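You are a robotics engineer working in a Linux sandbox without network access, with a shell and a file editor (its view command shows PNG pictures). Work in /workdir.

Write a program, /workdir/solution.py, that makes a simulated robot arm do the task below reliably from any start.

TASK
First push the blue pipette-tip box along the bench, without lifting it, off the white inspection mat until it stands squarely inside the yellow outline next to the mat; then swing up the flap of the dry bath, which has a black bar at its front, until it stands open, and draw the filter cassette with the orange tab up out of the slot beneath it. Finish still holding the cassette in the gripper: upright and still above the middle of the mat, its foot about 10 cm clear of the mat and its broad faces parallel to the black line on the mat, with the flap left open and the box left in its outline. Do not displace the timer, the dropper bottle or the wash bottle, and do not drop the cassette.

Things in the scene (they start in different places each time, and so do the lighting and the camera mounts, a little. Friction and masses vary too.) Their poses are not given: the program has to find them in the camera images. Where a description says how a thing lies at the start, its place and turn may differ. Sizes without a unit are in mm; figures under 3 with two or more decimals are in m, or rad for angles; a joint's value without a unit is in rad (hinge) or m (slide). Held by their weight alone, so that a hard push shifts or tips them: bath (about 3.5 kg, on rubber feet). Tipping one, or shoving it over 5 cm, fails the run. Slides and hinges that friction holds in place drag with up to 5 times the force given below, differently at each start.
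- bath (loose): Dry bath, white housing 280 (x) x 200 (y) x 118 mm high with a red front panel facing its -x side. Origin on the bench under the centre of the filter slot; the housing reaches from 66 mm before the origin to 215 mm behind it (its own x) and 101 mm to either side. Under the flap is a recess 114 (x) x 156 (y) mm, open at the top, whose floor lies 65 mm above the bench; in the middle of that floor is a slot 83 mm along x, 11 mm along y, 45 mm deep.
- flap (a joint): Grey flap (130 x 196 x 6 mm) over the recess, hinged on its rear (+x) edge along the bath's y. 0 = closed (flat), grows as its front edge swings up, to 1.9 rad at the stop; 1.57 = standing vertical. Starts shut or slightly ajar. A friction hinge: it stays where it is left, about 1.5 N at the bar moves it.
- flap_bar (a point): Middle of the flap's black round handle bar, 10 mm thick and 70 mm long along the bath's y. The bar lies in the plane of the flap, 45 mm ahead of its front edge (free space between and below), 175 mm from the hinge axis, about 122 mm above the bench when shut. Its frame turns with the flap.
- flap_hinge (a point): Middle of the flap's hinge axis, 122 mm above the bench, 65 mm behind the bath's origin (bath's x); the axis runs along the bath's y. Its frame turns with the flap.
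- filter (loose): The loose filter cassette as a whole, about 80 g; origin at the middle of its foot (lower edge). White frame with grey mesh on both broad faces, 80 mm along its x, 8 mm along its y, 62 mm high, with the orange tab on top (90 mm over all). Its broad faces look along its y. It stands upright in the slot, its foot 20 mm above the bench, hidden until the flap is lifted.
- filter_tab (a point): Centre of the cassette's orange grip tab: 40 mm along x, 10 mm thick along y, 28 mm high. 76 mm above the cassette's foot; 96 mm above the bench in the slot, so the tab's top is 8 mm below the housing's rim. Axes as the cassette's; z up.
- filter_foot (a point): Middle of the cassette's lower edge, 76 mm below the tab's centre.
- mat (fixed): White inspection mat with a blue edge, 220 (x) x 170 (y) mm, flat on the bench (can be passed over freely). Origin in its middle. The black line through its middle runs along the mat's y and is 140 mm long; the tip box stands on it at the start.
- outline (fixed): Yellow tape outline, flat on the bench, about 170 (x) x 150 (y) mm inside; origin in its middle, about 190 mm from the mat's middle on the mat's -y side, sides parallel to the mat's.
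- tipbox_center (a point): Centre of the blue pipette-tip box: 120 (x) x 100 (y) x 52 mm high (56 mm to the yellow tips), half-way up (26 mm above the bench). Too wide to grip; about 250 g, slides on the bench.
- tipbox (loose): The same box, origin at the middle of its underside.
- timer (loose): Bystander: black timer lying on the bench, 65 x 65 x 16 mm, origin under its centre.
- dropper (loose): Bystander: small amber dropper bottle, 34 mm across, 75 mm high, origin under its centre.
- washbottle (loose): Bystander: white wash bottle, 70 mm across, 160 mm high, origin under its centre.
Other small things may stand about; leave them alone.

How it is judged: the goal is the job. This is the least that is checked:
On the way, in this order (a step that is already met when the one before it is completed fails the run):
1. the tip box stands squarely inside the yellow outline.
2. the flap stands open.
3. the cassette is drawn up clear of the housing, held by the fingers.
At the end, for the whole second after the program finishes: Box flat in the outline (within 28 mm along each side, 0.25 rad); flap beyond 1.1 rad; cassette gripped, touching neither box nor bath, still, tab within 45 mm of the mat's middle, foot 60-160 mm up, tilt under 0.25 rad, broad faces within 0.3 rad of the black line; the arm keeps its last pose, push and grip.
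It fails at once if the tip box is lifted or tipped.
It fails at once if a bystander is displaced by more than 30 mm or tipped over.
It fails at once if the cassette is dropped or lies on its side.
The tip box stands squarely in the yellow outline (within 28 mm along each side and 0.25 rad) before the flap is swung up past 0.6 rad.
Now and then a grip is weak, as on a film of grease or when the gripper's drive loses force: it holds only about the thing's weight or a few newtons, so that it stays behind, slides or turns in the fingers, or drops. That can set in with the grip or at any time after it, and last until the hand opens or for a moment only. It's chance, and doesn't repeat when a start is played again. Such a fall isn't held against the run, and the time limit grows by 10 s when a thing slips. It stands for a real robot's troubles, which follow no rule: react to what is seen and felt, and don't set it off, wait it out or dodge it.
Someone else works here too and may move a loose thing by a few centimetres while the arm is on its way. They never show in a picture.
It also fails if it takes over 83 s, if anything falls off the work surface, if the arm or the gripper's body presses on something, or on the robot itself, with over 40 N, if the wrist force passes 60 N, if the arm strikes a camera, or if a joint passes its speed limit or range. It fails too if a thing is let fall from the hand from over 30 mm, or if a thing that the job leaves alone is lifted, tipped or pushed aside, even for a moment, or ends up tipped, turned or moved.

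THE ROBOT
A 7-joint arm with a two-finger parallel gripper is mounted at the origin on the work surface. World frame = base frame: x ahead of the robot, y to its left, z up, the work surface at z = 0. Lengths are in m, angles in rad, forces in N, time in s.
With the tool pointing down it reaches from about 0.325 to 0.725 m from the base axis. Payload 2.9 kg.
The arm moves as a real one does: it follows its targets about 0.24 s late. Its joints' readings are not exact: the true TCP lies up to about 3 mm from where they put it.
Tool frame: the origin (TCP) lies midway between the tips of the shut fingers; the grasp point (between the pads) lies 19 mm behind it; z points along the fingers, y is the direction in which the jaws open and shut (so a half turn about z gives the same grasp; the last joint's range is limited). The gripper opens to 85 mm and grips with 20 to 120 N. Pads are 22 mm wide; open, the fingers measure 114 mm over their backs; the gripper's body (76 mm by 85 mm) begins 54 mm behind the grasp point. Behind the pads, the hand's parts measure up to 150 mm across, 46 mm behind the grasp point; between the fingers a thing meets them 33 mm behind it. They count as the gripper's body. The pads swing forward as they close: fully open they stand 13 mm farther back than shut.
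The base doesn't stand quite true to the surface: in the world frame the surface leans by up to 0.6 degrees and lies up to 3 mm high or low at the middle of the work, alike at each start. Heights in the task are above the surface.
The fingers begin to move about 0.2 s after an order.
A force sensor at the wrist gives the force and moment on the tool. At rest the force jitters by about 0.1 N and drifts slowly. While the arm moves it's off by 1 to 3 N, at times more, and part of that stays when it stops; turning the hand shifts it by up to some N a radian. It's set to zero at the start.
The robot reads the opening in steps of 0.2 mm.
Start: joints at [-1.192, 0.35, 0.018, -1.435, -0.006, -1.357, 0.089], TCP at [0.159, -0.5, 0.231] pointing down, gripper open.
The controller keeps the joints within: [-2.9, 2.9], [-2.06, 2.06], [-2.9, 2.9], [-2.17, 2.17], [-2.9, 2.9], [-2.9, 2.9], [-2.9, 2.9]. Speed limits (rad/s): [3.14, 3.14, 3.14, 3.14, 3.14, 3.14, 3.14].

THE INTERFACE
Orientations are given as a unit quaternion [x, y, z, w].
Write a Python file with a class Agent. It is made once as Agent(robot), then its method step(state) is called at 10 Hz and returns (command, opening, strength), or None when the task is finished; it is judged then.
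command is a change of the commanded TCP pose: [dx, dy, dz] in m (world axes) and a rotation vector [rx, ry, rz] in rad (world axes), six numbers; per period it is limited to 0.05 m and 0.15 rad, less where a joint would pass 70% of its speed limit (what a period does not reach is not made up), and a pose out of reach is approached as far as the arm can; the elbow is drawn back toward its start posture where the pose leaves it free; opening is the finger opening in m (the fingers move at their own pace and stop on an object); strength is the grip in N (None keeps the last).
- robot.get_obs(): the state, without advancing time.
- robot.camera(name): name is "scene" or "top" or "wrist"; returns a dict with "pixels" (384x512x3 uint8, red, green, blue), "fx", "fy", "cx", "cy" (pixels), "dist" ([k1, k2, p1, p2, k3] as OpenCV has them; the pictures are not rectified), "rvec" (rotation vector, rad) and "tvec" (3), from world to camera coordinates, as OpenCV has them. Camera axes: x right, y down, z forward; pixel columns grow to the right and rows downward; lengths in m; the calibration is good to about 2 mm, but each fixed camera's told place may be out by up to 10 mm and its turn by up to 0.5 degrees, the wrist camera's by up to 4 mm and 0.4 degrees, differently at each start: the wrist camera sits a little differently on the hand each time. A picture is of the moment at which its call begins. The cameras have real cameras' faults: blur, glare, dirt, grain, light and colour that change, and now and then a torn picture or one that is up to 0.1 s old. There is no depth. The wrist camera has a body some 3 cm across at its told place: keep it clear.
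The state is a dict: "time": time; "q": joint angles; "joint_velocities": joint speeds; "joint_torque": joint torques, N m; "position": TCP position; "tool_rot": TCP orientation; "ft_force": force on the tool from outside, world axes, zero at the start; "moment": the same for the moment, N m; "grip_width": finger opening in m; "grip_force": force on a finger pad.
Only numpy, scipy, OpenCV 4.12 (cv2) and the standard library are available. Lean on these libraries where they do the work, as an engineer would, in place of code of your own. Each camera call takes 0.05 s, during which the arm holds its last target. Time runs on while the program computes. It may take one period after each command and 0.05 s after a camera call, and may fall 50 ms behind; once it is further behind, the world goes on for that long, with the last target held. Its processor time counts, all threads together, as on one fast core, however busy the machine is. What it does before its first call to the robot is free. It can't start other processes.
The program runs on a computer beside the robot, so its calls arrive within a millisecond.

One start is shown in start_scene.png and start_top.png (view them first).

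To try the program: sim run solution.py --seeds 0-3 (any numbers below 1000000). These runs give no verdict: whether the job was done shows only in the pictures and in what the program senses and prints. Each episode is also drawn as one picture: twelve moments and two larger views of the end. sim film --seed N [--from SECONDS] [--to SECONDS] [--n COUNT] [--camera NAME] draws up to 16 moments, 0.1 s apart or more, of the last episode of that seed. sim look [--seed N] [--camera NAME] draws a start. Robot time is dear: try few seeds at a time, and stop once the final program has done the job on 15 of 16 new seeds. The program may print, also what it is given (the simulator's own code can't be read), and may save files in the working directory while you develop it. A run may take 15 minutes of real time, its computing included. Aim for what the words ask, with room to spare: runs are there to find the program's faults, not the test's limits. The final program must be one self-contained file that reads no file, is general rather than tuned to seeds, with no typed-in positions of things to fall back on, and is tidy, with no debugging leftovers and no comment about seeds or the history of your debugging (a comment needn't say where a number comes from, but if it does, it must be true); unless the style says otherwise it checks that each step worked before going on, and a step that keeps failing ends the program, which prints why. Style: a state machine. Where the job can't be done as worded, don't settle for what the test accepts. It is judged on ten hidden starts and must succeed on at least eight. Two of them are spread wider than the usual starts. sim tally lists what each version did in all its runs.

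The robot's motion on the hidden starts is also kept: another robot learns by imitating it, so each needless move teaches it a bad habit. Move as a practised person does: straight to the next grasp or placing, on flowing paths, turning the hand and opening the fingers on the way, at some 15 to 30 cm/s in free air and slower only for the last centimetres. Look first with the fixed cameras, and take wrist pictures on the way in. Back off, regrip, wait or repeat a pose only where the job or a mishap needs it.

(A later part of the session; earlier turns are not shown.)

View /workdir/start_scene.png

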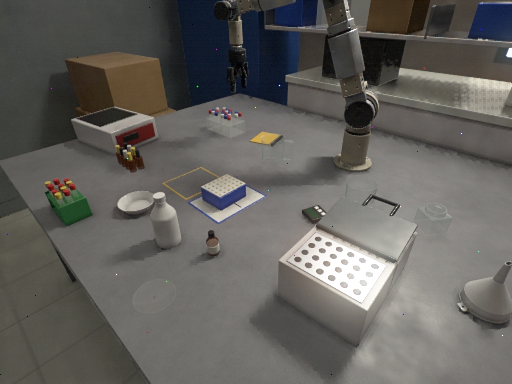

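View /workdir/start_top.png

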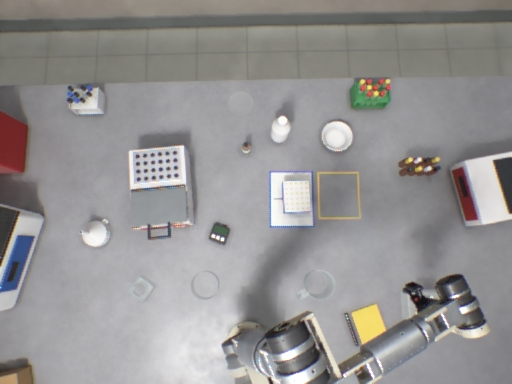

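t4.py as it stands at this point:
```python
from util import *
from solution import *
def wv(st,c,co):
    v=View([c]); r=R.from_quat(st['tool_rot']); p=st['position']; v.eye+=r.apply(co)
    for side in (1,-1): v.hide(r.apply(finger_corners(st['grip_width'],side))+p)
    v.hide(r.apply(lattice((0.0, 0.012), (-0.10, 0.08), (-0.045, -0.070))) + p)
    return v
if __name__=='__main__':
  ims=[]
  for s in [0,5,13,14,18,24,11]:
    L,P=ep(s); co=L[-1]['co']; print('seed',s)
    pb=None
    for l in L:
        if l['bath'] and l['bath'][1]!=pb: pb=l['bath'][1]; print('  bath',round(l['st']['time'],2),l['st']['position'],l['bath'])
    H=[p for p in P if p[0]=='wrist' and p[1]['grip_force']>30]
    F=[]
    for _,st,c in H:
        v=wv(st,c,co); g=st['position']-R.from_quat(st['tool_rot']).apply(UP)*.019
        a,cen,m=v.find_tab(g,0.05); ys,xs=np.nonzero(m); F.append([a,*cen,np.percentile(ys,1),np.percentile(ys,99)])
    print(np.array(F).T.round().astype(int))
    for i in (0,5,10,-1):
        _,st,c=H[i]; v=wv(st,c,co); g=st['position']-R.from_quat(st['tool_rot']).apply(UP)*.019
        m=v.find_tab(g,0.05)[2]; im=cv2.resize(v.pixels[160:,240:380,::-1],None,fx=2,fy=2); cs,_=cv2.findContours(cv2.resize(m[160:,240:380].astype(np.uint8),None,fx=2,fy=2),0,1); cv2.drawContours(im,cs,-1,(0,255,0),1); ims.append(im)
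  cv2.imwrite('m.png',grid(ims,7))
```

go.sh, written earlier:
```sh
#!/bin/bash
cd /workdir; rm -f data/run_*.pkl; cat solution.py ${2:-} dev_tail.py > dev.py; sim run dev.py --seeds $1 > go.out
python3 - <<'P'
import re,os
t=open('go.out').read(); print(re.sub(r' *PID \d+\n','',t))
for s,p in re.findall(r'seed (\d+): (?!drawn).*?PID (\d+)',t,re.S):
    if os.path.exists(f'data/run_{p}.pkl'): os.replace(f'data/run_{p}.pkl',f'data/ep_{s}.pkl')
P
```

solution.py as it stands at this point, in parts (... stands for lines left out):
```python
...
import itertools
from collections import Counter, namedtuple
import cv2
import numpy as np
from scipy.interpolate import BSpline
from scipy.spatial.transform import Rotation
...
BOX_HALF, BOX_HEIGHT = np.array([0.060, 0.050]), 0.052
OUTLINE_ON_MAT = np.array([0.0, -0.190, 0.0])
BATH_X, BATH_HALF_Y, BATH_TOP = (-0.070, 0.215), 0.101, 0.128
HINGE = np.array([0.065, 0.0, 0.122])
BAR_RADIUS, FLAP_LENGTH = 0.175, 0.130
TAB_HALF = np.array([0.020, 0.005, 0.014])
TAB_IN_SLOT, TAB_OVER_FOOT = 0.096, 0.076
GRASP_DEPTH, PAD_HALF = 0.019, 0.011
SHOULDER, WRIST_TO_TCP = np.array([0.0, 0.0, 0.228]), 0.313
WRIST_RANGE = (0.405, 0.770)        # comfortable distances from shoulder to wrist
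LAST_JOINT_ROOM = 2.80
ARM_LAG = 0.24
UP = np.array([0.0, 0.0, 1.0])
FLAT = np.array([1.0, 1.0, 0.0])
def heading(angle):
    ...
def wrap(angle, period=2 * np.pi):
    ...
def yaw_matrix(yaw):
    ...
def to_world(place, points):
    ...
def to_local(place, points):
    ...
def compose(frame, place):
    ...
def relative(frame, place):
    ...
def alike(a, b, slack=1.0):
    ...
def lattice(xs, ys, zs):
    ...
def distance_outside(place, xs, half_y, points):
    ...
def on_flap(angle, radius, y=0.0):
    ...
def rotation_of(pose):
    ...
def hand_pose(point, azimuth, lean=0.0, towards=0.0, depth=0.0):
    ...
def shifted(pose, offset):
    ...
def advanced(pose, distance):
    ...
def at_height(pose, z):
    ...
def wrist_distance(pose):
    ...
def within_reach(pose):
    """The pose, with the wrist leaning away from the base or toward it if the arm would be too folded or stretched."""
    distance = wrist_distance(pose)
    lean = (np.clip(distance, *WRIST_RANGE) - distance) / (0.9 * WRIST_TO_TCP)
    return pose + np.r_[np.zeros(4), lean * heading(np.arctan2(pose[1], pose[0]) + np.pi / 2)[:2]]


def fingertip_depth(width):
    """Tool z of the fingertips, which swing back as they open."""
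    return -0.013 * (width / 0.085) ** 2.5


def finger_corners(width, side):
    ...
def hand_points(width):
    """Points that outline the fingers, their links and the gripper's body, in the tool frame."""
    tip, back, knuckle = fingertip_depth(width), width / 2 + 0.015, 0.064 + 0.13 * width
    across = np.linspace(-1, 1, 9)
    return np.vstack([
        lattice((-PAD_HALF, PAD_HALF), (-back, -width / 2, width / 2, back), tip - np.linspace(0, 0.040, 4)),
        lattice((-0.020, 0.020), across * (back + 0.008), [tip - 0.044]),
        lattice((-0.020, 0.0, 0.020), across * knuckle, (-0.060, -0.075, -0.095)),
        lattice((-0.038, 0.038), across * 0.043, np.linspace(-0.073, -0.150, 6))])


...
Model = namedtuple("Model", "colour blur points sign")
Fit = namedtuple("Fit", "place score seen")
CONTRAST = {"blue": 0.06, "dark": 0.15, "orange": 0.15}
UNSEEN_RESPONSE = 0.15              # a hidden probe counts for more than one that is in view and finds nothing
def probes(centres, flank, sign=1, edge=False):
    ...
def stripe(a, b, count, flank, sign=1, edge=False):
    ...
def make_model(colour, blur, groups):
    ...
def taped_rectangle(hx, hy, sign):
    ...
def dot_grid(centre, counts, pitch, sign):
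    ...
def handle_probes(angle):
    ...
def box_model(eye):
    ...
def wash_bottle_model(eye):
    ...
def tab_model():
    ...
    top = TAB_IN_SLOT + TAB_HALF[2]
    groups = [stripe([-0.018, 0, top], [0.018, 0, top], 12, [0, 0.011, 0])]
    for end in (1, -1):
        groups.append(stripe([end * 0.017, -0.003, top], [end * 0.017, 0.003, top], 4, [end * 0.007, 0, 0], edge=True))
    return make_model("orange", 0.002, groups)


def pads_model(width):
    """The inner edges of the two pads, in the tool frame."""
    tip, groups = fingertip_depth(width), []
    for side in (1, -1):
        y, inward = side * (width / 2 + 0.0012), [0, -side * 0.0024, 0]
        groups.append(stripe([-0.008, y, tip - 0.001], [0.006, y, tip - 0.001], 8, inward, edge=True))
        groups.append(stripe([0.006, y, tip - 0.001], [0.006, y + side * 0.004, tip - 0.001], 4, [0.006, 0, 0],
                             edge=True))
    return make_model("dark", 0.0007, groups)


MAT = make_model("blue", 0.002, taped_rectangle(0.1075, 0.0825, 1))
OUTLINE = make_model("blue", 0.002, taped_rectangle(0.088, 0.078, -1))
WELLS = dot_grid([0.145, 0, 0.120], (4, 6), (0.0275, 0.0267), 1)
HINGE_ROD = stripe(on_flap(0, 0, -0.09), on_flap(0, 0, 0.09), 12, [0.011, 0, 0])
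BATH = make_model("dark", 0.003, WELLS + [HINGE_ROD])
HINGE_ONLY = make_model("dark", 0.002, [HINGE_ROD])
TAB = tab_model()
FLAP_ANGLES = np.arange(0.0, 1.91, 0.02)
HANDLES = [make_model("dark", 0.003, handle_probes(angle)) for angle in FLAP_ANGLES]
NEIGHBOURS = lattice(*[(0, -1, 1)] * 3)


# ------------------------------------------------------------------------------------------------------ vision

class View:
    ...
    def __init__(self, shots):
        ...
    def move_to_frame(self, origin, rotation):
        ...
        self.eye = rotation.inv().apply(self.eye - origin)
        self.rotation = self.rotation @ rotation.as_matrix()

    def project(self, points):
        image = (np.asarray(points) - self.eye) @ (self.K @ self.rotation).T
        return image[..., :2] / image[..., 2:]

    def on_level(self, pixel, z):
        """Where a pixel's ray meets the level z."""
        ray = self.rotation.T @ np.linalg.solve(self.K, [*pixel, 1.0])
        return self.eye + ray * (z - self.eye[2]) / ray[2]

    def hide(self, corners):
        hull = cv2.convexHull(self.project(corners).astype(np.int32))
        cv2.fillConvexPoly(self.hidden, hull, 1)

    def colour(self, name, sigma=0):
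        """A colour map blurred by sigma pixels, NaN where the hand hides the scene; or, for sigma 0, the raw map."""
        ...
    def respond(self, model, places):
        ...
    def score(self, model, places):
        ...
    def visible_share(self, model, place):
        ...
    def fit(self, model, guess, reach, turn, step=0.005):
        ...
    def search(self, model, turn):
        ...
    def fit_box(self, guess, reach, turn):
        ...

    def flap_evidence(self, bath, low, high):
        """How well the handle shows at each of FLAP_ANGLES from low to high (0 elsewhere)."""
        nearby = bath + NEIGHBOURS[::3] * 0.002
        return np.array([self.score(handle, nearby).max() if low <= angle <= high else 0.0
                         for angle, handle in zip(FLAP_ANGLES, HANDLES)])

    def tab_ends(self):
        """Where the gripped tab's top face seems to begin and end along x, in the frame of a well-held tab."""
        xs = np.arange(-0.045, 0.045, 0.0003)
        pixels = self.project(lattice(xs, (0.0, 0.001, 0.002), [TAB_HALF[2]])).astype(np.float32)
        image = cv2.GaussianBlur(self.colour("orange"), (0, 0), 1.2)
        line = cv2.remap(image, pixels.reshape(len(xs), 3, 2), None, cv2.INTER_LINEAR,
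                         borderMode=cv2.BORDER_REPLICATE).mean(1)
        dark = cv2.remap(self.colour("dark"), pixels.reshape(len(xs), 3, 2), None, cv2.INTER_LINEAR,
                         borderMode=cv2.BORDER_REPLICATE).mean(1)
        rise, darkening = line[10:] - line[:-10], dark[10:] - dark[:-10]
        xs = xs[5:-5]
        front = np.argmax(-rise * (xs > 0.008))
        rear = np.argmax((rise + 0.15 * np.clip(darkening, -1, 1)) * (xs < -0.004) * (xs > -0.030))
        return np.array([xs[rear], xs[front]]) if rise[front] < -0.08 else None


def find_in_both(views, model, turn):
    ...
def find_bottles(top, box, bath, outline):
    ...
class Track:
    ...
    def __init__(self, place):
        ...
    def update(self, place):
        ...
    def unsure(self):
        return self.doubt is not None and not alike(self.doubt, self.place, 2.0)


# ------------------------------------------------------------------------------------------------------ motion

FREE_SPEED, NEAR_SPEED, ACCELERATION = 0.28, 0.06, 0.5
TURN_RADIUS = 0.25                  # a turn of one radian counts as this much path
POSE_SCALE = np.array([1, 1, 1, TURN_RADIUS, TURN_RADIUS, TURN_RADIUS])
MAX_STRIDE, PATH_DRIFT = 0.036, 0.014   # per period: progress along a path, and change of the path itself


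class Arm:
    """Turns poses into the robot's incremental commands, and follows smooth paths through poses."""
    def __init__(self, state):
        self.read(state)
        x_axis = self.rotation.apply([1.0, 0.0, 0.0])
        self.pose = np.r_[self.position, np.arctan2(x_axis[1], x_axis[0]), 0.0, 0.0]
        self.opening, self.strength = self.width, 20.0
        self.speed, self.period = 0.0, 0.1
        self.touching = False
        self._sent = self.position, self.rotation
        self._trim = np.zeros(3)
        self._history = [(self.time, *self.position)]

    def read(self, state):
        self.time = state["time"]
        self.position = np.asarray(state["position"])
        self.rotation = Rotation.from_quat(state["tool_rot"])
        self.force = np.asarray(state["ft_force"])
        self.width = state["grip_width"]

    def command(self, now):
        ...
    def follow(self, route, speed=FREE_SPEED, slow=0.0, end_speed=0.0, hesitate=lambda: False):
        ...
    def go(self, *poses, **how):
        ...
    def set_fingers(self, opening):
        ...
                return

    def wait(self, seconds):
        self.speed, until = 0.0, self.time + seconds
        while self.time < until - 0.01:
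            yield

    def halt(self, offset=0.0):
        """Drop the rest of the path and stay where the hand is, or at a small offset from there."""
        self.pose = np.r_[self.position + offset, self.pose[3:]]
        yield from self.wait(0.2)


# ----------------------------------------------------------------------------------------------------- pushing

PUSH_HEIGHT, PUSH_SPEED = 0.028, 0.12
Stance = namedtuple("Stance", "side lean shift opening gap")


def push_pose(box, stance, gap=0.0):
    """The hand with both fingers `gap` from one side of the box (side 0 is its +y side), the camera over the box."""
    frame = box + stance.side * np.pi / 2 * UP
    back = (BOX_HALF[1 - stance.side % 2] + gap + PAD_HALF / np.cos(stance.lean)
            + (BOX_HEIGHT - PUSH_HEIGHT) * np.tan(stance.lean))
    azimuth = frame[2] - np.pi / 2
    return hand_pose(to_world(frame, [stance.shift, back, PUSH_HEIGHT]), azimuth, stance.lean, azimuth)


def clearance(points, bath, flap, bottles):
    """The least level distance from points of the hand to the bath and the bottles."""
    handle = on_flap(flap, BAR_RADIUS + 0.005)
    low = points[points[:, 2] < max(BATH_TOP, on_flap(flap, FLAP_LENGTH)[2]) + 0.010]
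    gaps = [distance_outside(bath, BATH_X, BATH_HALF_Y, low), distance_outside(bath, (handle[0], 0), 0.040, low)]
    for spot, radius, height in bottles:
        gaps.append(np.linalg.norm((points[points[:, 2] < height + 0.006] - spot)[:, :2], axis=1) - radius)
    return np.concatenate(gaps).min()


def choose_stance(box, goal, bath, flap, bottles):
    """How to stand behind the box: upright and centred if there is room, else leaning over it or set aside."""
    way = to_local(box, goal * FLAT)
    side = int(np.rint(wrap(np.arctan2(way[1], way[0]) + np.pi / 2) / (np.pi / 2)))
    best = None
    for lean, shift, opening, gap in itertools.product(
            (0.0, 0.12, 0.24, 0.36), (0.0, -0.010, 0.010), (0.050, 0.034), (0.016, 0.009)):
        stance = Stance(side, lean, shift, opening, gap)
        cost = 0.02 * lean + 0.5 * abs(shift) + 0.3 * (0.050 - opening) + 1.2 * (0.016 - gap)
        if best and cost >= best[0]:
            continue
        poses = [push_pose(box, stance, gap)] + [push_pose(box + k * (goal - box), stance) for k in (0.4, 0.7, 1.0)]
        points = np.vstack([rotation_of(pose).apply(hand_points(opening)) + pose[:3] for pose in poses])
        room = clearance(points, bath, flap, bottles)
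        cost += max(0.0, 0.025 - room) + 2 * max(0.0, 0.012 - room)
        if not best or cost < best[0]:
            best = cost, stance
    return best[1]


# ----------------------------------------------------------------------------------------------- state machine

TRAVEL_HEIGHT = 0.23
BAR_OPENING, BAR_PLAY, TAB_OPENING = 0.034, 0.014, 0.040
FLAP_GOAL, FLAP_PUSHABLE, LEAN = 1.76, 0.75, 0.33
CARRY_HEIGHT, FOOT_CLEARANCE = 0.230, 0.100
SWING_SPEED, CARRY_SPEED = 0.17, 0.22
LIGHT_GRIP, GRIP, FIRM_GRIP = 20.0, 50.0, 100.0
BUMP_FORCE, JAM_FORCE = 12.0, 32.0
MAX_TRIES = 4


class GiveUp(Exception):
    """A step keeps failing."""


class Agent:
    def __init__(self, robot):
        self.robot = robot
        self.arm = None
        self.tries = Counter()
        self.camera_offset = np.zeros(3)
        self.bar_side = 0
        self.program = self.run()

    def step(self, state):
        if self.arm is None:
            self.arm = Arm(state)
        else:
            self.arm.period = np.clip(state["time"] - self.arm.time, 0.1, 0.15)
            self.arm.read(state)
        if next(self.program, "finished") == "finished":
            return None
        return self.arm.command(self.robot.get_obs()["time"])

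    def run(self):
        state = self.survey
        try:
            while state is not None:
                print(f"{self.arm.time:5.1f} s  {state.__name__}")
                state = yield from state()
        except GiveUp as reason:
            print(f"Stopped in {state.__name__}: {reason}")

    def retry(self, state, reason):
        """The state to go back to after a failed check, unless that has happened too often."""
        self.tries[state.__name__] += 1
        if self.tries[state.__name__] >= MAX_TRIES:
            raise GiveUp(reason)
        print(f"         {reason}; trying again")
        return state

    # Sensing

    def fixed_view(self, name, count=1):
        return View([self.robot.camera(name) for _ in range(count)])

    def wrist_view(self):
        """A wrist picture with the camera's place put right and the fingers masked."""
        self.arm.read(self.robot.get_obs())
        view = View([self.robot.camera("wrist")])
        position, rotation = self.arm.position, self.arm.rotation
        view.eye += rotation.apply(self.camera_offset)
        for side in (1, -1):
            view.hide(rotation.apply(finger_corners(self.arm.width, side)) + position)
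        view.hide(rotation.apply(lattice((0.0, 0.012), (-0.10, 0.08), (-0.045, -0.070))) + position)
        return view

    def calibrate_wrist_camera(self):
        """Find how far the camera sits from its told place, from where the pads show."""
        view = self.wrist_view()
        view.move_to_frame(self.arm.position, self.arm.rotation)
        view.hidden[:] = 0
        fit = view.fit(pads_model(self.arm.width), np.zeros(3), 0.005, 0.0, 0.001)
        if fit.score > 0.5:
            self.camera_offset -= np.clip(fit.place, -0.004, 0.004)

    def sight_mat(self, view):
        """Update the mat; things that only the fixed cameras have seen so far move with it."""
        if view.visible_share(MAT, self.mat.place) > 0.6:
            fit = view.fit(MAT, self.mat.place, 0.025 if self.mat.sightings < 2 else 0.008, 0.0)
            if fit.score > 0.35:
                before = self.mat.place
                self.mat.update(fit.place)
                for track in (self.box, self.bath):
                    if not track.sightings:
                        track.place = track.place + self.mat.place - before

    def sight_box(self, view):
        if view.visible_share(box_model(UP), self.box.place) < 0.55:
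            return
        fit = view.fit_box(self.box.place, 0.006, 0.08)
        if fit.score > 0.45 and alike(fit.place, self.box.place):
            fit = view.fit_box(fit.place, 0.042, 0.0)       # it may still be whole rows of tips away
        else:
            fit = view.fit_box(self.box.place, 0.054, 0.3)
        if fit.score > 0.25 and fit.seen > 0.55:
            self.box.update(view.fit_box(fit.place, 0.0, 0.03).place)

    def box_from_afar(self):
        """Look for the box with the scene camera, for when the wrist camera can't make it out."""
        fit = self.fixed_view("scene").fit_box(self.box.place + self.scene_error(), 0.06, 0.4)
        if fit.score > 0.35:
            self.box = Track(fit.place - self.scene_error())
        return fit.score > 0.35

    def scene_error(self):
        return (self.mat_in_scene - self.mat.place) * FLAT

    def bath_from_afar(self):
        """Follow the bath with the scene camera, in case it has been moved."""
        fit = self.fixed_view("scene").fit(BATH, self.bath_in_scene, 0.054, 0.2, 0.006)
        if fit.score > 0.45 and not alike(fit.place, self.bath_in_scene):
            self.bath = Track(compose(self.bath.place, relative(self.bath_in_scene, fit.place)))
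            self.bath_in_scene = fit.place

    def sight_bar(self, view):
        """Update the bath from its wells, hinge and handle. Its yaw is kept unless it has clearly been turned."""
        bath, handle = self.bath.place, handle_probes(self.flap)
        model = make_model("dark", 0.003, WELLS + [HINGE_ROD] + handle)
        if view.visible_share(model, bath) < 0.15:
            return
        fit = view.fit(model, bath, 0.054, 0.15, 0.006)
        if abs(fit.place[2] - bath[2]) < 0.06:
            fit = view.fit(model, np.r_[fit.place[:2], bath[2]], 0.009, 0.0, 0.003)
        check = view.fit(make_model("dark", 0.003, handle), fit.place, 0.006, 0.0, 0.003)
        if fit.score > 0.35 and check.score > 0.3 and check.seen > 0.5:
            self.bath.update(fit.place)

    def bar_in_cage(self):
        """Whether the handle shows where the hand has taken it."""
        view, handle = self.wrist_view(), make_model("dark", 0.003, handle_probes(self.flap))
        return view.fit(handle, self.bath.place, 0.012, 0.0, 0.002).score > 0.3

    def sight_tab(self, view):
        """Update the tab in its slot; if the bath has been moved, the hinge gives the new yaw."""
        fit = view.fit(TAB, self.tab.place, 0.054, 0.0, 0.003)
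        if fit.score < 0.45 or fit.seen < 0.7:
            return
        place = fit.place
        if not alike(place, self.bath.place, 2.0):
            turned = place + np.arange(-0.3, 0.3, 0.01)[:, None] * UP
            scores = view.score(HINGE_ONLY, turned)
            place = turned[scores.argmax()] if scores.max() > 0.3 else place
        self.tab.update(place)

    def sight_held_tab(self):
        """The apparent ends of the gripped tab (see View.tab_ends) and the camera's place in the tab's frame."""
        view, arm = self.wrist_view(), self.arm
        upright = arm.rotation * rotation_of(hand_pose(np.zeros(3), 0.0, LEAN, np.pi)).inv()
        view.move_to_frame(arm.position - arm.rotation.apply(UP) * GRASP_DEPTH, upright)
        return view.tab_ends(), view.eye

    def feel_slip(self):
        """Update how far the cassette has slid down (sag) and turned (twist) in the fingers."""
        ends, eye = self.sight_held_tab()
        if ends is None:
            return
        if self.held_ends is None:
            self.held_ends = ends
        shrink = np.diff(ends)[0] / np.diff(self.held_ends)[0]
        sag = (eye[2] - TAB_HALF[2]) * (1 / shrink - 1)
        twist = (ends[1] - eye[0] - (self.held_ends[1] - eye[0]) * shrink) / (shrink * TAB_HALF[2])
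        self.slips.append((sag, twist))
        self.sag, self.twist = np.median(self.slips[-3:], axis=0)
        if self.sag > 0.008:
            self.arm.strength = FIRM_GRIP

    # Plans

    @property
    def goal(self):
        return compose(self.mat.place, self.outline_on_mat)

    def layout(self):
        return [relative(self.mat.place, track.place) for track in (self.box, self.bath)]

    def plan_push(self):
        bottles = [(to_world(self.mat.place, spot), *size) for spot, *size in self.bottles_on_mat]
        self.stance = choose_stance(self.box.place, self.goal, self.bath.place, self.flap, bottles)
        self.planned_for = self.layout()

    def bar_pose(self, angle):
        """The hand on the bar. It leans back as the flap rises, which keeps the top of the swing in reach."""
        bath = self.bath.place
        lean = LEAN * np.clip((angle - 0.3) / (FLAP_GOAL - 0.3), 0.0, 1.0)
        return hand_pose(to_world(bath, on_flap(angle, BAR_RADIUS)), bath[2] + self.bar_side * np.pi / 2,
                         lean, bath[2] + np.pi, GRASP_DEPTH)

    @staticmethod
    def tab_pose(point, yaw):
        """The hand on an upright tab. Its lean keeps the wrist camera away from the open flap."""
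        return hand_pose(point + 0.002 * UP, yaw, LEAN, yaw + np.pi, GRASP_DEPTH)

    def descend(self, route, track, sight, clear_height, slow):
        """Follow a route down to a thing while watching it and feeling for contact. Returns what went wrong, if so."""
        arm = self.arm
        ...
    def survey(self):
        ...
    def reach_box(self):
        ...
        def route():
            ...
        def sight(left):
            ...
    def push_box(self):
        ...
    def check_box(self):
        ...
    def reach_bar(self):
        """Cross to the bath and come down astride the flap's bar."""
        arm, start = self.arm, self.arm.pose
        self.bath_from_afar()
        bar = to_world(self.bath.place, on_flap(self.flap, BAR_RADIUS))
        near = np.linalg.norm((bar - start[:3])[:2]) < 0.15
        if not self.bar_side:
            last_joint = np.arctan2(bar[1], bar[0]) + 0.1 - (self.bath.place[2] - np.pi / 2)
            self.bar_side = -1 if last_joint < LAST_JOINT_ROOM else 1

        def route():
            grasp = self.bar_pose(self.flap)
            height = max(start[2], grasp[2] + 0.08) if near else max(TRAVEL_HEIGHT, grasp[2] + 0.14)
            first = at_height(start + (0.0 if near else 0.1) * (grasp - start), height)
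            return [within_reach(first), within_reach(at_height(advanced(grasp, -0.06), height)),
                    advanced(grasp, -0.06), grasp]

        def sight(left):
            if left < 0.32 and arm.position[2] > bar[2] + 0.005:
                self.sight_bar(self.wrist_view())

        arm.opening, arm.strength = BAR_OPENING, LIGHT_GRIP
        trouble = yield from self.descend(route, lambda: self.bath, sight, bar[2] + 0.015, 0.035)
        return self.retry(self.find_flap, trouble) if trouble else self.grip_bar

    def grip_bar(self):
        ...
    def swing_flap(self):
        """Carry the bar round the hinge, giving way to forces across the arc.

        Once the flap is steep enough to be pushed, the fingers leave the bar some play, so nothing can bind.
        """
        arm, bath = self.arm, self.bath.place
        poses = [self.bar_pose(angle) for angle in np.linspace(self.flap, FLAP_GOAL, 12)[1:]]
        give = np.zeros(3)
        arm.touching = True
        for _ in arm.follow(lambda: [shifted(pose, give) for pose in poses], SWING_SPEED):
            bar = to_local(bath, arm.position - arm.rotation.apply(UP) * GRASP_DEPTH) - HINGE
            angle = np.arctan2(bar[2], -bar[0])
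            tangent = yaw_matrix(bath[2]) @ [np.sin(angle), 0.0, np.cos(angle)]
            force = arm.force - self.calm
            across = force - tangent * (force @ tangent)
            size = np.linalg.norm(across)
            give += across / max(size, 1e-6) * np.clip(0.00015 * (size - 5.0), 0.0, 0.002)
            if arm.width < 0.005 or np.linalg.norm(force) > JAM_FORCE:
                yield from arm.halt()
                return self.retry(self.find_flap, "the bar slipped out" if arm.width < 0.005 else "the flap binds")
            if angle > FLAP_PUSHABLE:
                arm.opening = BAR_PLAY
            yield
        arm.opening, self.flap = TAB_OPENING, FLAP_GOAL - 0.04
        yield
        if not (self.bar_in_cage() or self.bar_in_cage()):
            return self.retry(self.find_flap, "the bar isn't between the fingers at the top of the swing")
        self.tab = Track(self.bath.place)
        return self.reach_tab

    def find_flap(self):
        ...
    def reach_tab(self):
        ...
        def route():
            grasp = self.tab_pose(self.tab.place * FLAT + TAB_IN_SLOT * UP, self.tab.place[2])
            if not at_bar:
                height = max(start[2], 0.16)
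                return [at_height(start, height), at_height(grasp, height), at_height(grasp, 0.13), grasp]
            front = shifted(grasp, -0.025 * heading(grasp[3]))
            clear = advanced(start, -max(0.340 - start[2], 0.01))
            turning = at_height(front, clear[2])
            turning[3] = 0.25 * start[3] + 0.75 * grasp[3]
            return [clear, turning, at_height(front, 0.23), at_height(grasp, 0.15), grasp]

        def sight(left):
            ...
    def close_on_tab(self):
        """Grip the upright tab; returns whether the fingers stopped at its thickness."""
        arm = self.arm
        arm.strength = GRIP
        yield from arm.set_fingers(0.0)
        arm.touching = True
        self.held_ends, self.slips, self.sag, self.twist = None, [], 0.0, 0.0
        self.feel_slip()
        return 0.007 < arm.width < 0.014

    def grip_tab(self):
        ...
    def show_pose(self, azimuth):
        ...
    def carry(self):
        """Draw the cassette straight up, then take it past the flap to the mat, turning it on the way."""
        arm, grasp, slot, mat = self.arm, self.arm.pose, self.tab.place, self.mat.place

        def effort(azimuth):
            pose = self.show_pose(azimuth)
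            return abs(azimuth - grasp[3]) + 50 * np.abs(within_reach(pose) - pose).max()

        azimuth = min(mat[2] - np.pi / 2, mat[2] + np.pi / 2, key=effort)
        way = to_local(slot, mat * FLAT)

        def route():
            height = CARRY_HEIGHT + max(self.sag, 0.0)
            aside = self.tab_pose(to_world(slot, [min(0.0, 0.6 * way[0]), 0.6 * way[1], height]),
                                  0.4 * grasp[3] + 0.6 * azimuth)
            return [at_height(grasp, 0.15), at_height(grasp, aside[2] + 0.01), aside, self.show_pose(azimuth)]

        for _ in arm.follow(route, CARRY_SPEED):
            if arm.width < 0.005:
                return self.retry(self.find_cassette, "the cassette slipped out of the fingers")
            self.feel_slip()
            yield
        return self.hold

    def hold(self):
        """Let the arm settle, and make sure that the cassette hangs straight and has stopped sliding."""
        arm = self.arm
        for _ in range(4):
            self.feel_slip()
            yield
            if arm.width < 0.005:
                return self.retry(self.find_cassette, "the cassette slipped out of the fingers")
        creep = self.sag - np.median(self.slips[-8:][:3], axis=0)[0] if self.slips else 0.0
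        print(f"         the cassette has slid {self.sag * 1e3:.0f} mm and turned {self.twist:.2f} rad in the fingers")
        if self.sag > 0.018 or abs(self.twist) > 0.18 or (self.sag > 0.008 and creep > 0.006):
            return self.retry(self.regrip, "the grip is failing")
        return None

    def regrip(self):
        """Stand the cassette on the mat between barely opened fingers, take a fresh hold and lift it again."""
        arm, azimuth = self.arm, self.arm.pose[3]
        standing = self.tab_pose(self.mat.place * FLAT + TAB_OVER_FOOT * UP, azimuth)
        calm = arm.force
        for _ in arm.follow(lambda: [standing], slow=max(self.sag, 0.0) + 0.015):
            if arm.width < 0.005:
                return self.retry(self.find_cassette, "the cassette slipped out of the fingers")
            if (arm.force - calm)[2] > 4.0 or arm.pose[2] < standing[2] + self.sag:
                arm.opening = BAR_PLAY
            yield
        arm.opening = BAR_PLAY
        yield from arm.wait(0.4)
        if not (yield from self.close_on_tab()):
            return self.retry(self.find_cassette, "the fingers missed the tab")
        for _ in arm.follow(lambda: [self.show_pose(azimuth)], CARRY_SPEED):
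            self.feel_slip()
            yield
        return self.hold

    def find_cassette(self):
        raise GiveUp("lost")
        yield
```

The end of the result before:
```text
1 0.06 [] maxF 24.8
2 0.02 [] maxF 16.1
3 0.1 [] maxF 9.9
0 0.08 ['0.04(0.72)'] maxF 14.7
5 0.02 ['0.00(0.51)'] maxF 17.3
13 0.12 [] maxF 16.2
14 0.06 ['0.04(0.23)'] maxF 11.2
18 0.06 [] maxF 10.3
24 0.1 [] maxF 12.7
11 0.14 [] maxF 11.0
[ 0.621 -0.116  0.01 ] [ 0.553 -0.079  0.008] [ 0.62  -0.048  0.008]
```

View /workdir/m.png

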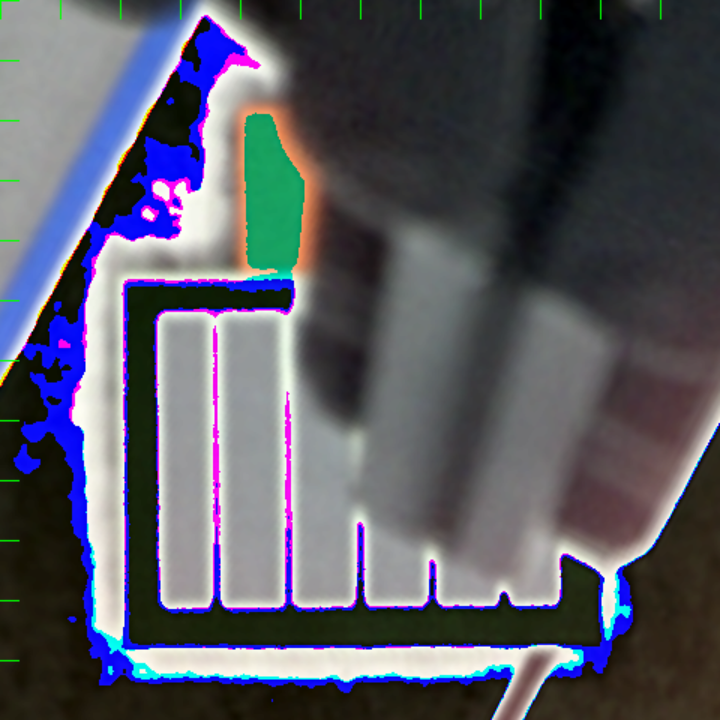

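```bash
cd /workdir; python3 - <<'E'
s=open('solution.py').read()
def rep(a,b,n=1):
    global s
    assert s.count(a)>=1,a
    s=s.replace(a,b)
def between(a,b,new):
    global s
    i=s.index(a); j=s.index(b,i) if b else len(s)
    s=s[:i]+new+s[j:]
rep('''def pads_model(width):''','''def lying_models():
    """The cassette lying flat, origin under the tab's centre, x toward its top: the tab, and the mesh in its frame."""
    tab, mesh = [], []
    for s in (1, -1):
        tab.append(stripe([s * 0.010, -0.017, 0.010], [s * 0.010, 0.017, 0.010], 6, [s * 0.008, 0, 0], edge=True))
        tab.append(stripe([-0.011, s * 0.016, 0.010], [0.011, s * 0.016, 0.010], 6, [0, s * 0.008, 0], edge=True))
        x = -0.045 + s * 0.022
        mesh.append(stripe([x, -0.036, 0.008], [x, 0.036, 0.008], 6, [s * 0.006, 0, 0], edge=True))
        mesh.append(stripe([-0.068, s * 0.031, 0.008], [-0.022, s * 0.031, 0.008], 6, [0, s * 0.006, 0], edge=True))
    return make_model("orange", 0.002, tab), make_model("dark", 0.001, mesh)


def pads_model(width):''')
rep("TAB = tab_model()\n","TAB = tab_model()\nLYING_TAB, MESH = lying_models()\n")
rep('''    def on_level(self, pixel, z):
        """Where a pixel's ray meets the level z."""
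        ray = self.rotation.T @ np.linalg.solve(self.K, [*pixel, 1.0])
        return self.eye + ray * (z - self.eye[2]) / ray[2]

''','')
rep('''    def tab_ends(self):''','''    def fit_lying_cassette(self, around, reach):
        """The place of the cassette lying flat within reach of a point, or None."""
        span = np.arange(-reach, reach, 0.004)
        spots = lattice(span, span, [0.0]) + around * FLAT
        scores = np.maximum(self.score(LYING_TAB, spots), self.score(LYING_TAB, spots + np.pi / 2 * UP))
        for _ in range(3):
            spot = spots[scores.argmax()]
            scores[np.linalg.norm(spots - spot, axis=1) < 0.03] = -1
            tab = self.fit(LYING_TAB, spot, 0.006, np.pi / 2, 0.003)
            for guess in (tab.place, tab.place + np.pi * UP):
                mesh = self.fit(MESH, guess, 0.002, 0.2, 0.002) if tab.score > 0.4 and tab.seen > 0.7 else None
                if mesh and mesh.score > 0.35 and mesh.seen > 0.5 and alike(mesh.place * FLAT, guess * FLAT):
                    return mesh.place
        return None

    def tab_ends(self):''')
rep('''        lattice((-0.038, 0.038), across * 0.043, np.linspace(-0.073, -0.150, 6))])''','''        lattice((-0.038, 0.038), across * 0.043, np.linspace(-0.073, -0.200, 9)),
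        lattice((0.060, 0.096), (-0.037, 0.0), (-0.124, -0.160))])''')
rep("the fingers, their links and the gripper's body, in","the fingers, their links, the gripper's body and the camera, in")
rep('''def fingertip_depth(''','''def last_joint(pose):
    """Roughly the last joint's angle in a pose."""
    wrist = advanced(pose, -WRIST_TO_TCP)
    return np.arctan2(wrist[1], wrist[0]) + 0.1 - pose[3]


def fingertip_depth(''')
between('''def clearance(''','''def choose_stance''','''def clearance(poses, opening, bath, flap, bottles):
    """The least level distance from the hand, in any of the poses, to the bath with its flap and to the bottles."""
    points = np.vstack([rotation_of(pose).apply(hand_points(opening)) + pose[:3] for pose in poses])
    edge, bar = on_flap(flap, FLAP_LENGTH), on_flap(flap, BAR_RADIUS + 0.005)
    blocks = ((BATH_X, BATH_HALF_Y, BATH_TOP), (sorted((edge[0], HINGE[0])), BATH_HALF_Y, edge[2]),
              (sorted((bar[0], edge[0])), 0.040, bar[2]))
    gaps = [distance_outside(bath, xs, half_y, points[points[:, 2] < top + 0.010]) for xs, half_y, top in blocks]
    for spot, radius, height in bottles:
        gaps.append(np.linalg.norm((points[points[:, 2] < height + 0.006] - spot)[:, :2], axis=1) - radius)
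    return np.concatenate(gaps).min(initial=1.0)


''')
rep('''        points = np.vstack([rotation_of(pose).apply(hand_points(opening)) + pose[:3] for pose in poses])
        room = clearance(points, bath, flap, bottles)
''','''        room = clearance(poses, opening, bath, flap, bottles)
''')
rep('''# ----------------------------------------------------------------------------------------------------- pushing
''','''# ---------------------------------------------------------------------------------------------------- planning
''')
rep('''# ----------------------------------------------------------------------------------------------- state machine
''','''FOOT_CLEARANCE, PINCH_OPENING = 0.100, 0.060
Pinch = namedtuple("Pinch", "lean camera_turn")


def pinch_pose(cassette, pinch):
    """The hand astride the width of the lying cassette's tab, leaning over its top, the pads' corners on the bench."""
    tip = [0.002 - PAD_HALF * np.cos(pinch.lean), 0.0, PAD_HALF * np.sin(pinch.lean)]
    return hand_pose(to_world(cassette, tip), cassette[2] + pinch.camera_turn, pinch.lean, cassette[2])


def righted_pose(mat, yaw, pinch):
    """The hand once it has swung the pinched cassette upright over the mat, the face that lay down toward yaw."""
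    point = mat * FLAT + (FOOT_CLEARANCE + TAB_OVER_FOOT) * UP
    return hand_pose(point, yaw + pinch.camera_turn, pinch.lean - np.pi / 2, yaw, 0.005)


def choose_pinch(cassette, mat, bath, flap, bottles):
    """The pinch and final yaw that best suit the arm's reach and the room there is; None if there is none."""
    best = 0.020, None
    for lean, half_turns, yaw in itertools.product((0.45, 0.6, 0.8, 0.95), range(-2, 3), mat[2] + np.pi * np.arange(-2, 3)):
        pinch = Pinch(lean, half_turns * np.pi)
        poses = [pinch_pose(cassette, pinch), righted_pose(mat, yaw, pinch)]
        camera_low = half_turns % 2 == 0 and lean > 0.7
        if camera_low or max(abs(last_joint(pose)) for pose in poses) > LAST_JOINT_ROOM - 0.1:
            continue
        stretch = [wrist_distance(pose) for pose in poses]
        cost = (np.abs(stretch - np.clip(stretch, *WRIST_RANGE)).max() + 0.002 * abs(yaw - cassette[2])
                + 0.005 * abs(lean - 0.8) + 2 * max(0.0, 0.012 - clearance(poses, PINCH_OPENING, bath, flap, bottles)))
        if cost < best[0] + 0.010 * (best[1] is None):
            best = cost, (pinch, yaw)
    return best[1]


# ----------------------------------------------------------------------------------------------- state machine
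''')
rep('''    best = 0.020, None
    for lean, half_turns, yaw in itertools.product((0.45, 0.6, 0.8, 0.95), range(-2, 3), mat[2] + np.pi * np.arange(-2, 3)):
''','''    best = 0.030, None
    yaws = mat[2] + np.pi * np.arange(-2, 3)
    for lean, half_turns, yaw in itertools.product((0.45, 0.6, 0.8, 0.95), range(-2, 3), yaws):
''')
rep("if cost < best[0] + 0.010 * (best[1] is None):","if cost < best[0]:")
rep("CARRY_HEIGHT, FOOT_CLEARANCE = 0.230, 0.100","CARRY_HEIGHT = 0.230")
rep("1.76, 0.75, 0.33","1.76, 0.65, 0.33")
rep('''    def plan_push(self):
        bottles = [(to_world(self.mat.place, spot), *size) for spot, *size in self.bottles_on_mat]
        self.stance = choose_stance(self.box.place, self.goal, self.bath.place, self.flap, bottles)
''','''    def bottles(self):
        return [(to_world(self.mat.place, spot), *size) for spot, *size in self.bottles_on_mat]

    def plan_push(self):
        self.stance = choose_stance(self.box.place, self.goal, self.bath.place, self.flap, self.bottles())
''')
between('''    def bar_pose(''','''    @staticmethod
    def tab_pose''','''    def bar_pose(self, angle):
        """The hand on the bar. It leans back as the flap rises, which keeps the top of the swing in reach, and it
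        allows for the round bar rolling toward the fingertips."""
        bath = self.bath.place
        lean = np.interp(angle, (0.3, FLAP_GOAL), (0.0, LEAN))
        depth = np.interp(angle - self.flap, (0.0, 0.6), (0.024, 0.017))
        return hand_pose(to_world(bath, on_flap(angle, BAR_RADIUS)), bath[2] + self.bar_side * np.pi / 2,
                         lean, bath[2] + np.pi, depth)

''')
rep('''            last_joint = np.arctan2(bar[1], bar[0]) + 0.1 - (self.bath.place[2] - np.pi / 2)
            self.bar_side = -1 if last_joint < LAST_JOINT_ROOM else 1
''','''            self.bar_side = -1 if last_joint(hand_pose(bar, self.bath.place[2] - np.pi / 2)) < LAST_JOINT_ROOM else 1
''')
between('''        give = np.zeros(3)
        arm.touching''','''            tangent =''','''        give = np.zeros(3)
        arm.touching = True

        def angle_of(position):
            bar = to_local(bath, position - arm.rotation.apply(UP) * GRASP_DEPTH) - HINGE
            return np.arctan2(bar[2], -bar[0])

        for _ in arm.follow(lambda: [shifted(pose, give) for pose in poses], SWING_SPEED):
            angle = angle_of(arm.position)
''')
rep("            if angle > FLAP_PUSHABLE:","            if angle_of(arm.pose[:3]) > FLAP_PUSHABLE:")
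rep('''        self.feel_slip()
        return 0.007''','''        return 0.007''')
rep('''        self.width = state["grip_width"]
''','''        self.width, self.grip_force = state["grip_width"], state["grip_force"]
''')
rep('''    def halt(self''','''    def grip_is_weak(self):
        return self.grip_force < 0.6 * LIGHT_GRIP

    def halt(self''')
rep("LIGHT_GRIP, GRIP, FIRM_GRIP = 20.0, 50.0, 100.0\n","")
rep("TURN_RADIUS = 0.25 ","LIGHT_GRIP, GRIP, FIRM_GRIP = 20.0, 50.0, 100.0\nTURN_RADIUS = 0.25 ")
rep("self.width, 20.0","self.width, LIGHT_GRIP")
rep("height = max(start[2], 0.16)","height = max(start[2], 0.14)")
rep("at_height(grasp, height), at_height(grasp, 0.13), grasp]","at_height(grasp, height), grasp]")
between('''        for _ in arm.follow(route, CARRY_SPEED):''',None,'''        for _ in arm.follow(route, CARRY_SPEED):
            if arm.width < EMPTY:
                return self.retry(self.find_cassette, "the cassette slipped out of the fingers")
            self.feel_slip()
            if arm.position[2] < grasp[2] + 0.015 and (arm.grip_is_weak() or self.sag > 0.006):
                yield from arm.halt()
                self.stand, self.after_regrip = grasp, self.carry
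                return self.retry(self.regrip, "the grip gave way in the slot")
            yield
        return self.hold

    def hold(self):
        """Let the arm settle, and make sure that the cassette hangs straight in a sound grip."""
        arm = self.arm
        for _ in range(3):
            self.feel_slip()
            yield
            if arm.width < EMPTY:
                return self.retry(self.find_cassette, "the cassette slipped out of the fingers")
        creep = self.sag - np.median(self.slips[-8:][:3], axis=0)[0] if self.slips else 0.0
        print(f"         the cassette has slid {self.sag * 1e3:.0f} mm and turned {self.twist:.2f} rad in the fingers")
        if arm.grip_is_weak() or self.sag > 0.018 or abs(self.twist) > 0.18 or min(self.sag, creep) > 0.006:
            self.stand = self.tab_pose(self.mat.place * FLAT + TAB_OVER_FOOT * UP, arm.pose[3])
            self.after_regrip = self.lift
            return self.retry(self.regrip, "the grip is failing")
        return None

    def regrip(self):
        """Stand the cassette down (in its slot or on the mat), ease the fingers and take a fresh hold."""
        arm = self.arm
        calm = arm.force
        for _ in arm.follow(lambda: [self.stand], slow=max(self.sag, 0.0) + 0.015):
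            if arm.width < EMPTY:
                return self.retry(self.find_cassette, "the cassette slipped out of the fingers")
            if (arm.force - calm)[2] > 5.0 or arm.pose[2] < self.stand[2] + self.sag:
                arm.opening = TAB_PLAY
            yield
        yield from arm.set_fingers(TAB_PLAY)
        if not (yield from self.close_on_tab()):
            return self.retry(self.find_cassette, "the fingers missed the tab")
        return self.after_regrip

    def lift(self):
        """Raise the cassette from the mat again."""
        azimuth = self.arm.pose[3]
        for _ in self.arm.follow(lambda: [self.show_pose(azimuth)], CARRY_SPEED):
            self.feel_slip()
            yield
        return self.hold

    def find_cassette(self):
        """Find the lost cassette: still in its slot, or lying on the bench below where it fell."""
        arm = self.arm
        arm.opening, arm.touching = PINCH_OPENING, False
        yield from arm.halt()
        yield from arm.wait(0.3)
        if np.linalg.norm((arm.position - self.tab.place)[:2]) < 0.06:
            self.tab = Track(self.tab.place)
            for _ in range(2):
                self.sight_tab(self.wrist_view())
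            if self.tab.sightings:
                return self.reach_tab
        fell_at = arm.position * FLAT
        for step_back in (0.0, 0.08, 0.17):
            if step_back:
                look = hand_pose(fell_at + 0.27 * UP, arm.pose[3], LEAN, arm.pose[3] + np.pi)
                yield from arm.go(within_reach(shifted(look, -step_back * heading(look[3]))))
                yield from arm.wait(0.3)
            for view, error in ((self.wrist_view(), 0.0), (self.fixed_view("scene"), self.scene_error())):
                place = view.fit_lying_cassette(fell_at, 0.22)
                if place is not None:
                    self.fallen = Track(place - error)
                    return self.reach_fallen
        raise GiveUp("the cassette is neither upright in its slot nor lying flat on the bench")

    def reach_fallen(self):
        """Come down at a slant astride the lying cassette's tab until the fingers feel the bench."""
        arm, start = self.arm, self.arm.pose
        box = self.box.place * FLAT, 0.065, BOX_HEIGHT
        plan = choose_pinch(self.fallen.place, self.mat.place, self.tab.place, self.flap, [*self.bottles(), box])
        if plan is None:
            raise GiveUp("the hand can't get at the fallen cassette where it lies")
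        self.pinch, self.final_yaw = plan

        def route():
            grasp = shifted(pinch_pose(self.fallen.place, self.pinch), 0.008 * UP)
            height = max(start[2], 0.20)
            return [within_reach(at_height(start, height)), within_reach(at_height(grasp, height)),
                    at_height(grasp, 0.10), grasp]

        def sight(left):
            if left < 0.20:
                view, guess = self.wrist_view(), self.fallen.place
                tab = view.fit(LYING_TAB, guess, 0.021, 0.0, 0.003)
                mesh = view.fit(MESH, tab.place, 0.004, 0.15, 0.002)
                if tab.score > 0.4 and tab.seen > 0.6:
                    self.fallen.update(np.r_[tab.place[:2], mesh.place[2] if mesh.score > 0.35 else guess[2]])

        arm.opening = PINCH_OPENING
        trouble = yield from self.descend(route, lambda: self.fallen, sight, 0.030, 0.030)
        if trouble:
            return self.retry(self.reach_fallen, trouble)
        yield from arm.wait(0.2)
        calm, arm.touching = arm.force, True
        for _ in arm.follow(lambda bench=shifted(arm.pose, -0.020 * UP): [bench], 0.02):
            if (arm.force - calm)[2] > 3.0:
                break
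            yield
        yield from arm.halt(0.002 * UP)
        return self.right_fallen

    def right_fallen(self):
        """Pinch the tab's edges, lift, and swing the cassette upright on the way to the mat."""
        arm = self.arm
        arm.strength = FIRM_GRIP
        yield from arm.set_fingers(0.0)
        if not 0.034 < arm.width < 0.046:
            yield from arm.set_fingers(PINCH_OPENING)
            yield from arm.go(at_height(arm.pose, 0.15))
            return self.retry(self.find_cassette, "the fingers missed the lying tab")
        start, end = arm.pose, righted_pose(self.mat.place, self.final_yaw, self.pinch)
        held = arm.rotation.inv()
        origin, axes = held.apply(self.fallen.place * FLAT - arm.position), Rotation.from_euler("z", self.fallen.place[2])
        upright = np.r_[((start + end) / 2)[:2], CARRY_HEIGHT, end[3], 0.0, 0.0]
        turning = np.r_[start[:2], CARRY_HEIGHT, start[3], 0.0, 0.0]
        for _ in arm.follow(lambda: [at_height(start, 0.12), within_reach(turning), within_reach(upright), end],
                            CARRY_SPEED):
            if arm.width < 0.030:
                return self.retry(self.find_cassette, "the cassette slipped out of the fingers")
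            yield
        yield from arm.wait(0.4)
        view = self.wrist_view()
        view.move_to_frame(arm.position + arm.rotation.apply(origin), arm.rotation * held * axes)
        if arm.width < 0.030 or view.fit(MESH, np.zeros(3), 0.008, 0.1, 0.002).score < 0.2:
            print("         the cassette doesn't show as it should in the fingers: it may hang askew")
        return None
''')
rep("arm.width < 0.005","arm.width < EMPTY")
rep("BAR_OPENING, BAR_PLAY, TAB_OPENING = 0.034, 0.014, 0.040","BAR_OPENING, BAR_PLAY, TAB_OPENING, TAB_PLAY, EMPTY = 0.034, 0.014, 0.040, 0.020, 0.005")
open('solution.py','w').write(s)
E
python3 -c "
from t4 import *
import time
for s in (1,2):
  L,P=ep(s)
  for i in (-6,-3,-1):
    v=wv(P[i][1],P[i][2],L[-1]['co']) if i<-1 else View([P[i][2]])
    t=time.time(); p=v.fit_lying_cassette(L[-1]['st']['position'],0.22); print(s,i,p,time.time()-t)
    if p is not None: t=time.time(); print(choose_pinch(p,L[-1]['mat'][0],L[-1]['tab'][0],1.72,[]),time.time()-t)
"
cat > hack_drop.py <<'E'

_A0=Agent
class Agent(_A0):
    def step(s,st):
        out=super().step(st)
        if out and hasattr(s,'sag') and not hasattr(s,'dropped') and np.linalg.norm(s.arm.position[:2]-s.mat.place[:2])<0.07:
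            s.dropped=st['time']
        if out and hasattr(s,'dropped') and st['time']<s.dropped+0.15: out=(out[0],0.013,out[2])
        return out
E
./go.sh 1,4,6,7 hack_drop.py
```

```text
1 -6 None 0.07432365417480469
1 -3 None 0.0612795352935791
1 -1 None 0.061241865158081055
2 -6 None 0.0652470588684082
2 -3 None 0.060114145278930664
2 -1 None 0.06255793571472168
seed 1: ran (21.56 s, 0.26 s of it while the program computed)
  peaks (forces smoothed over 0.04 s; joint_speed as a share of its limit): {'wrist_N': 8.95, 'joint_speed': 0.66}
  printed:
      0.0 s  survey
      0.0 s  reach_box
      4.5 s  push_box
      6.5 s  check_box
             the box is off by 1 mm, -0 mm and -0.00 rad
      7.2 s  reach_bar
      9.9 s  grip_bar
     10.4 s  swing_flap
     12.7 s  reach_tab
     15.9 s  grip_tab
     16.5 s  carry
     19.4 s  hold
             the cassette slipped out of the fingers; trying again
     19.7 s  find_cassette
     20.2 s  reach_fallen
    Stopped in reach_fallen: the hand can't get at the fallen cassette where it lies
seed 4: ran (25.81 s, 0.41 s of it while the program computed)
  peaks (forces smoothed over 0.04 s; joint_speed as a share of its limit): {'wrist_N': 10.74, 'joint_speed': 0.95}
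  printed:
      0.0 s  survey
      0.0 s  reach_box
      4.4 s  push_box
      6.3 s  check_box
             the box is off by 1 mm, 0 mm and 0.00 rad
      7.0 s  reach_bar
     10.2 s  grip_bar
     10.7 s  swing_flap
             the bar isn't between the fingers at the top of the swing; trying again
     13.0 s  find_flap
             the flap stands at 1.72 rad
     13.9 s  reach_tab
     17.1 s  grip_tab
     17.7 s  carry
     21.0 s  hold
             the cassette slipped out of the fingers; trying again
     21.1 s  find_cassette
    Stopped in find_cassette: the cassette is neither upright in its slot nor lying flat on the bench
seed 6: ran (27.67 s, 0.27 s of it while the program computed)
  peaks (forces smoothed over 0.04 s; joint_speed as a share of its limit): {'wrist_N': 7.28, 'joint_speed': 0.38}
  printed:
      0.0 s  survey
      0.0 s  reach_box
      3.8 s  push_box
      5.9 s  check_box
             the box is off by 0 mm, -1 mm and 0.00 rad
      6.7 s  reach_bar
     10.2 s  grip_bar
     10.7 s  swing_flap
     13.0 s  reach_tab
     16.2 s  grip_tab
     16.8 s  carry
             the grip gave way in the slot; trying again
     17.2 s  regrip
     18.0 s  carry
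             the grip gave way in the slot; trying again
     18.4 s  regrip
     19.2 s  carry
     22.8 s  hold
             the cassette slipped out of the fingers; trying again
     23.1 s  find_cassette
    Stopped in find_cassette: the cassette is neither upright in its slot nor lying flat on the bench
seed 7: ran (22.44 s, 0.19 s of it while the program computed)
  peaks (forces smoothed over 0.04 s; joint_speed as a share of its limit): {'wrist_N': 13.28, 'joint_speed': 0.29}
  printed:
      0.0 s  survey
      0.0 s  reach_box
      3.9 s  push_box
      6.0 s  check_box
             the box is off by -2 mm, 1 mm and 0.00 rad
      6.7 s  reach_bar
     10.0 s  grip_bar
     10.5 s  swing_flap
     12.8 s  reach_tab
     16.0 s  grip_tab
     16.6 s  carry
     20.2 s  hold
             the cassette slipped out of the fingers; trying again
     20.5 s  find_cassette
     21.0 s  reach_fallen
    Stopped in reach_fallen: the hand can't get at the fallen cassette where it lies
seed 1 drawn, picture: /workdir/pics/film_65_1.png
seed 4 drawn, picture: /workdir/pics/film_65_4.png
seed 6 drawn, picture: /workdir/pics/film_65_6.png
seed 7 drawn, picture: /workdir/pics/film_65_7.png
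4 run
```

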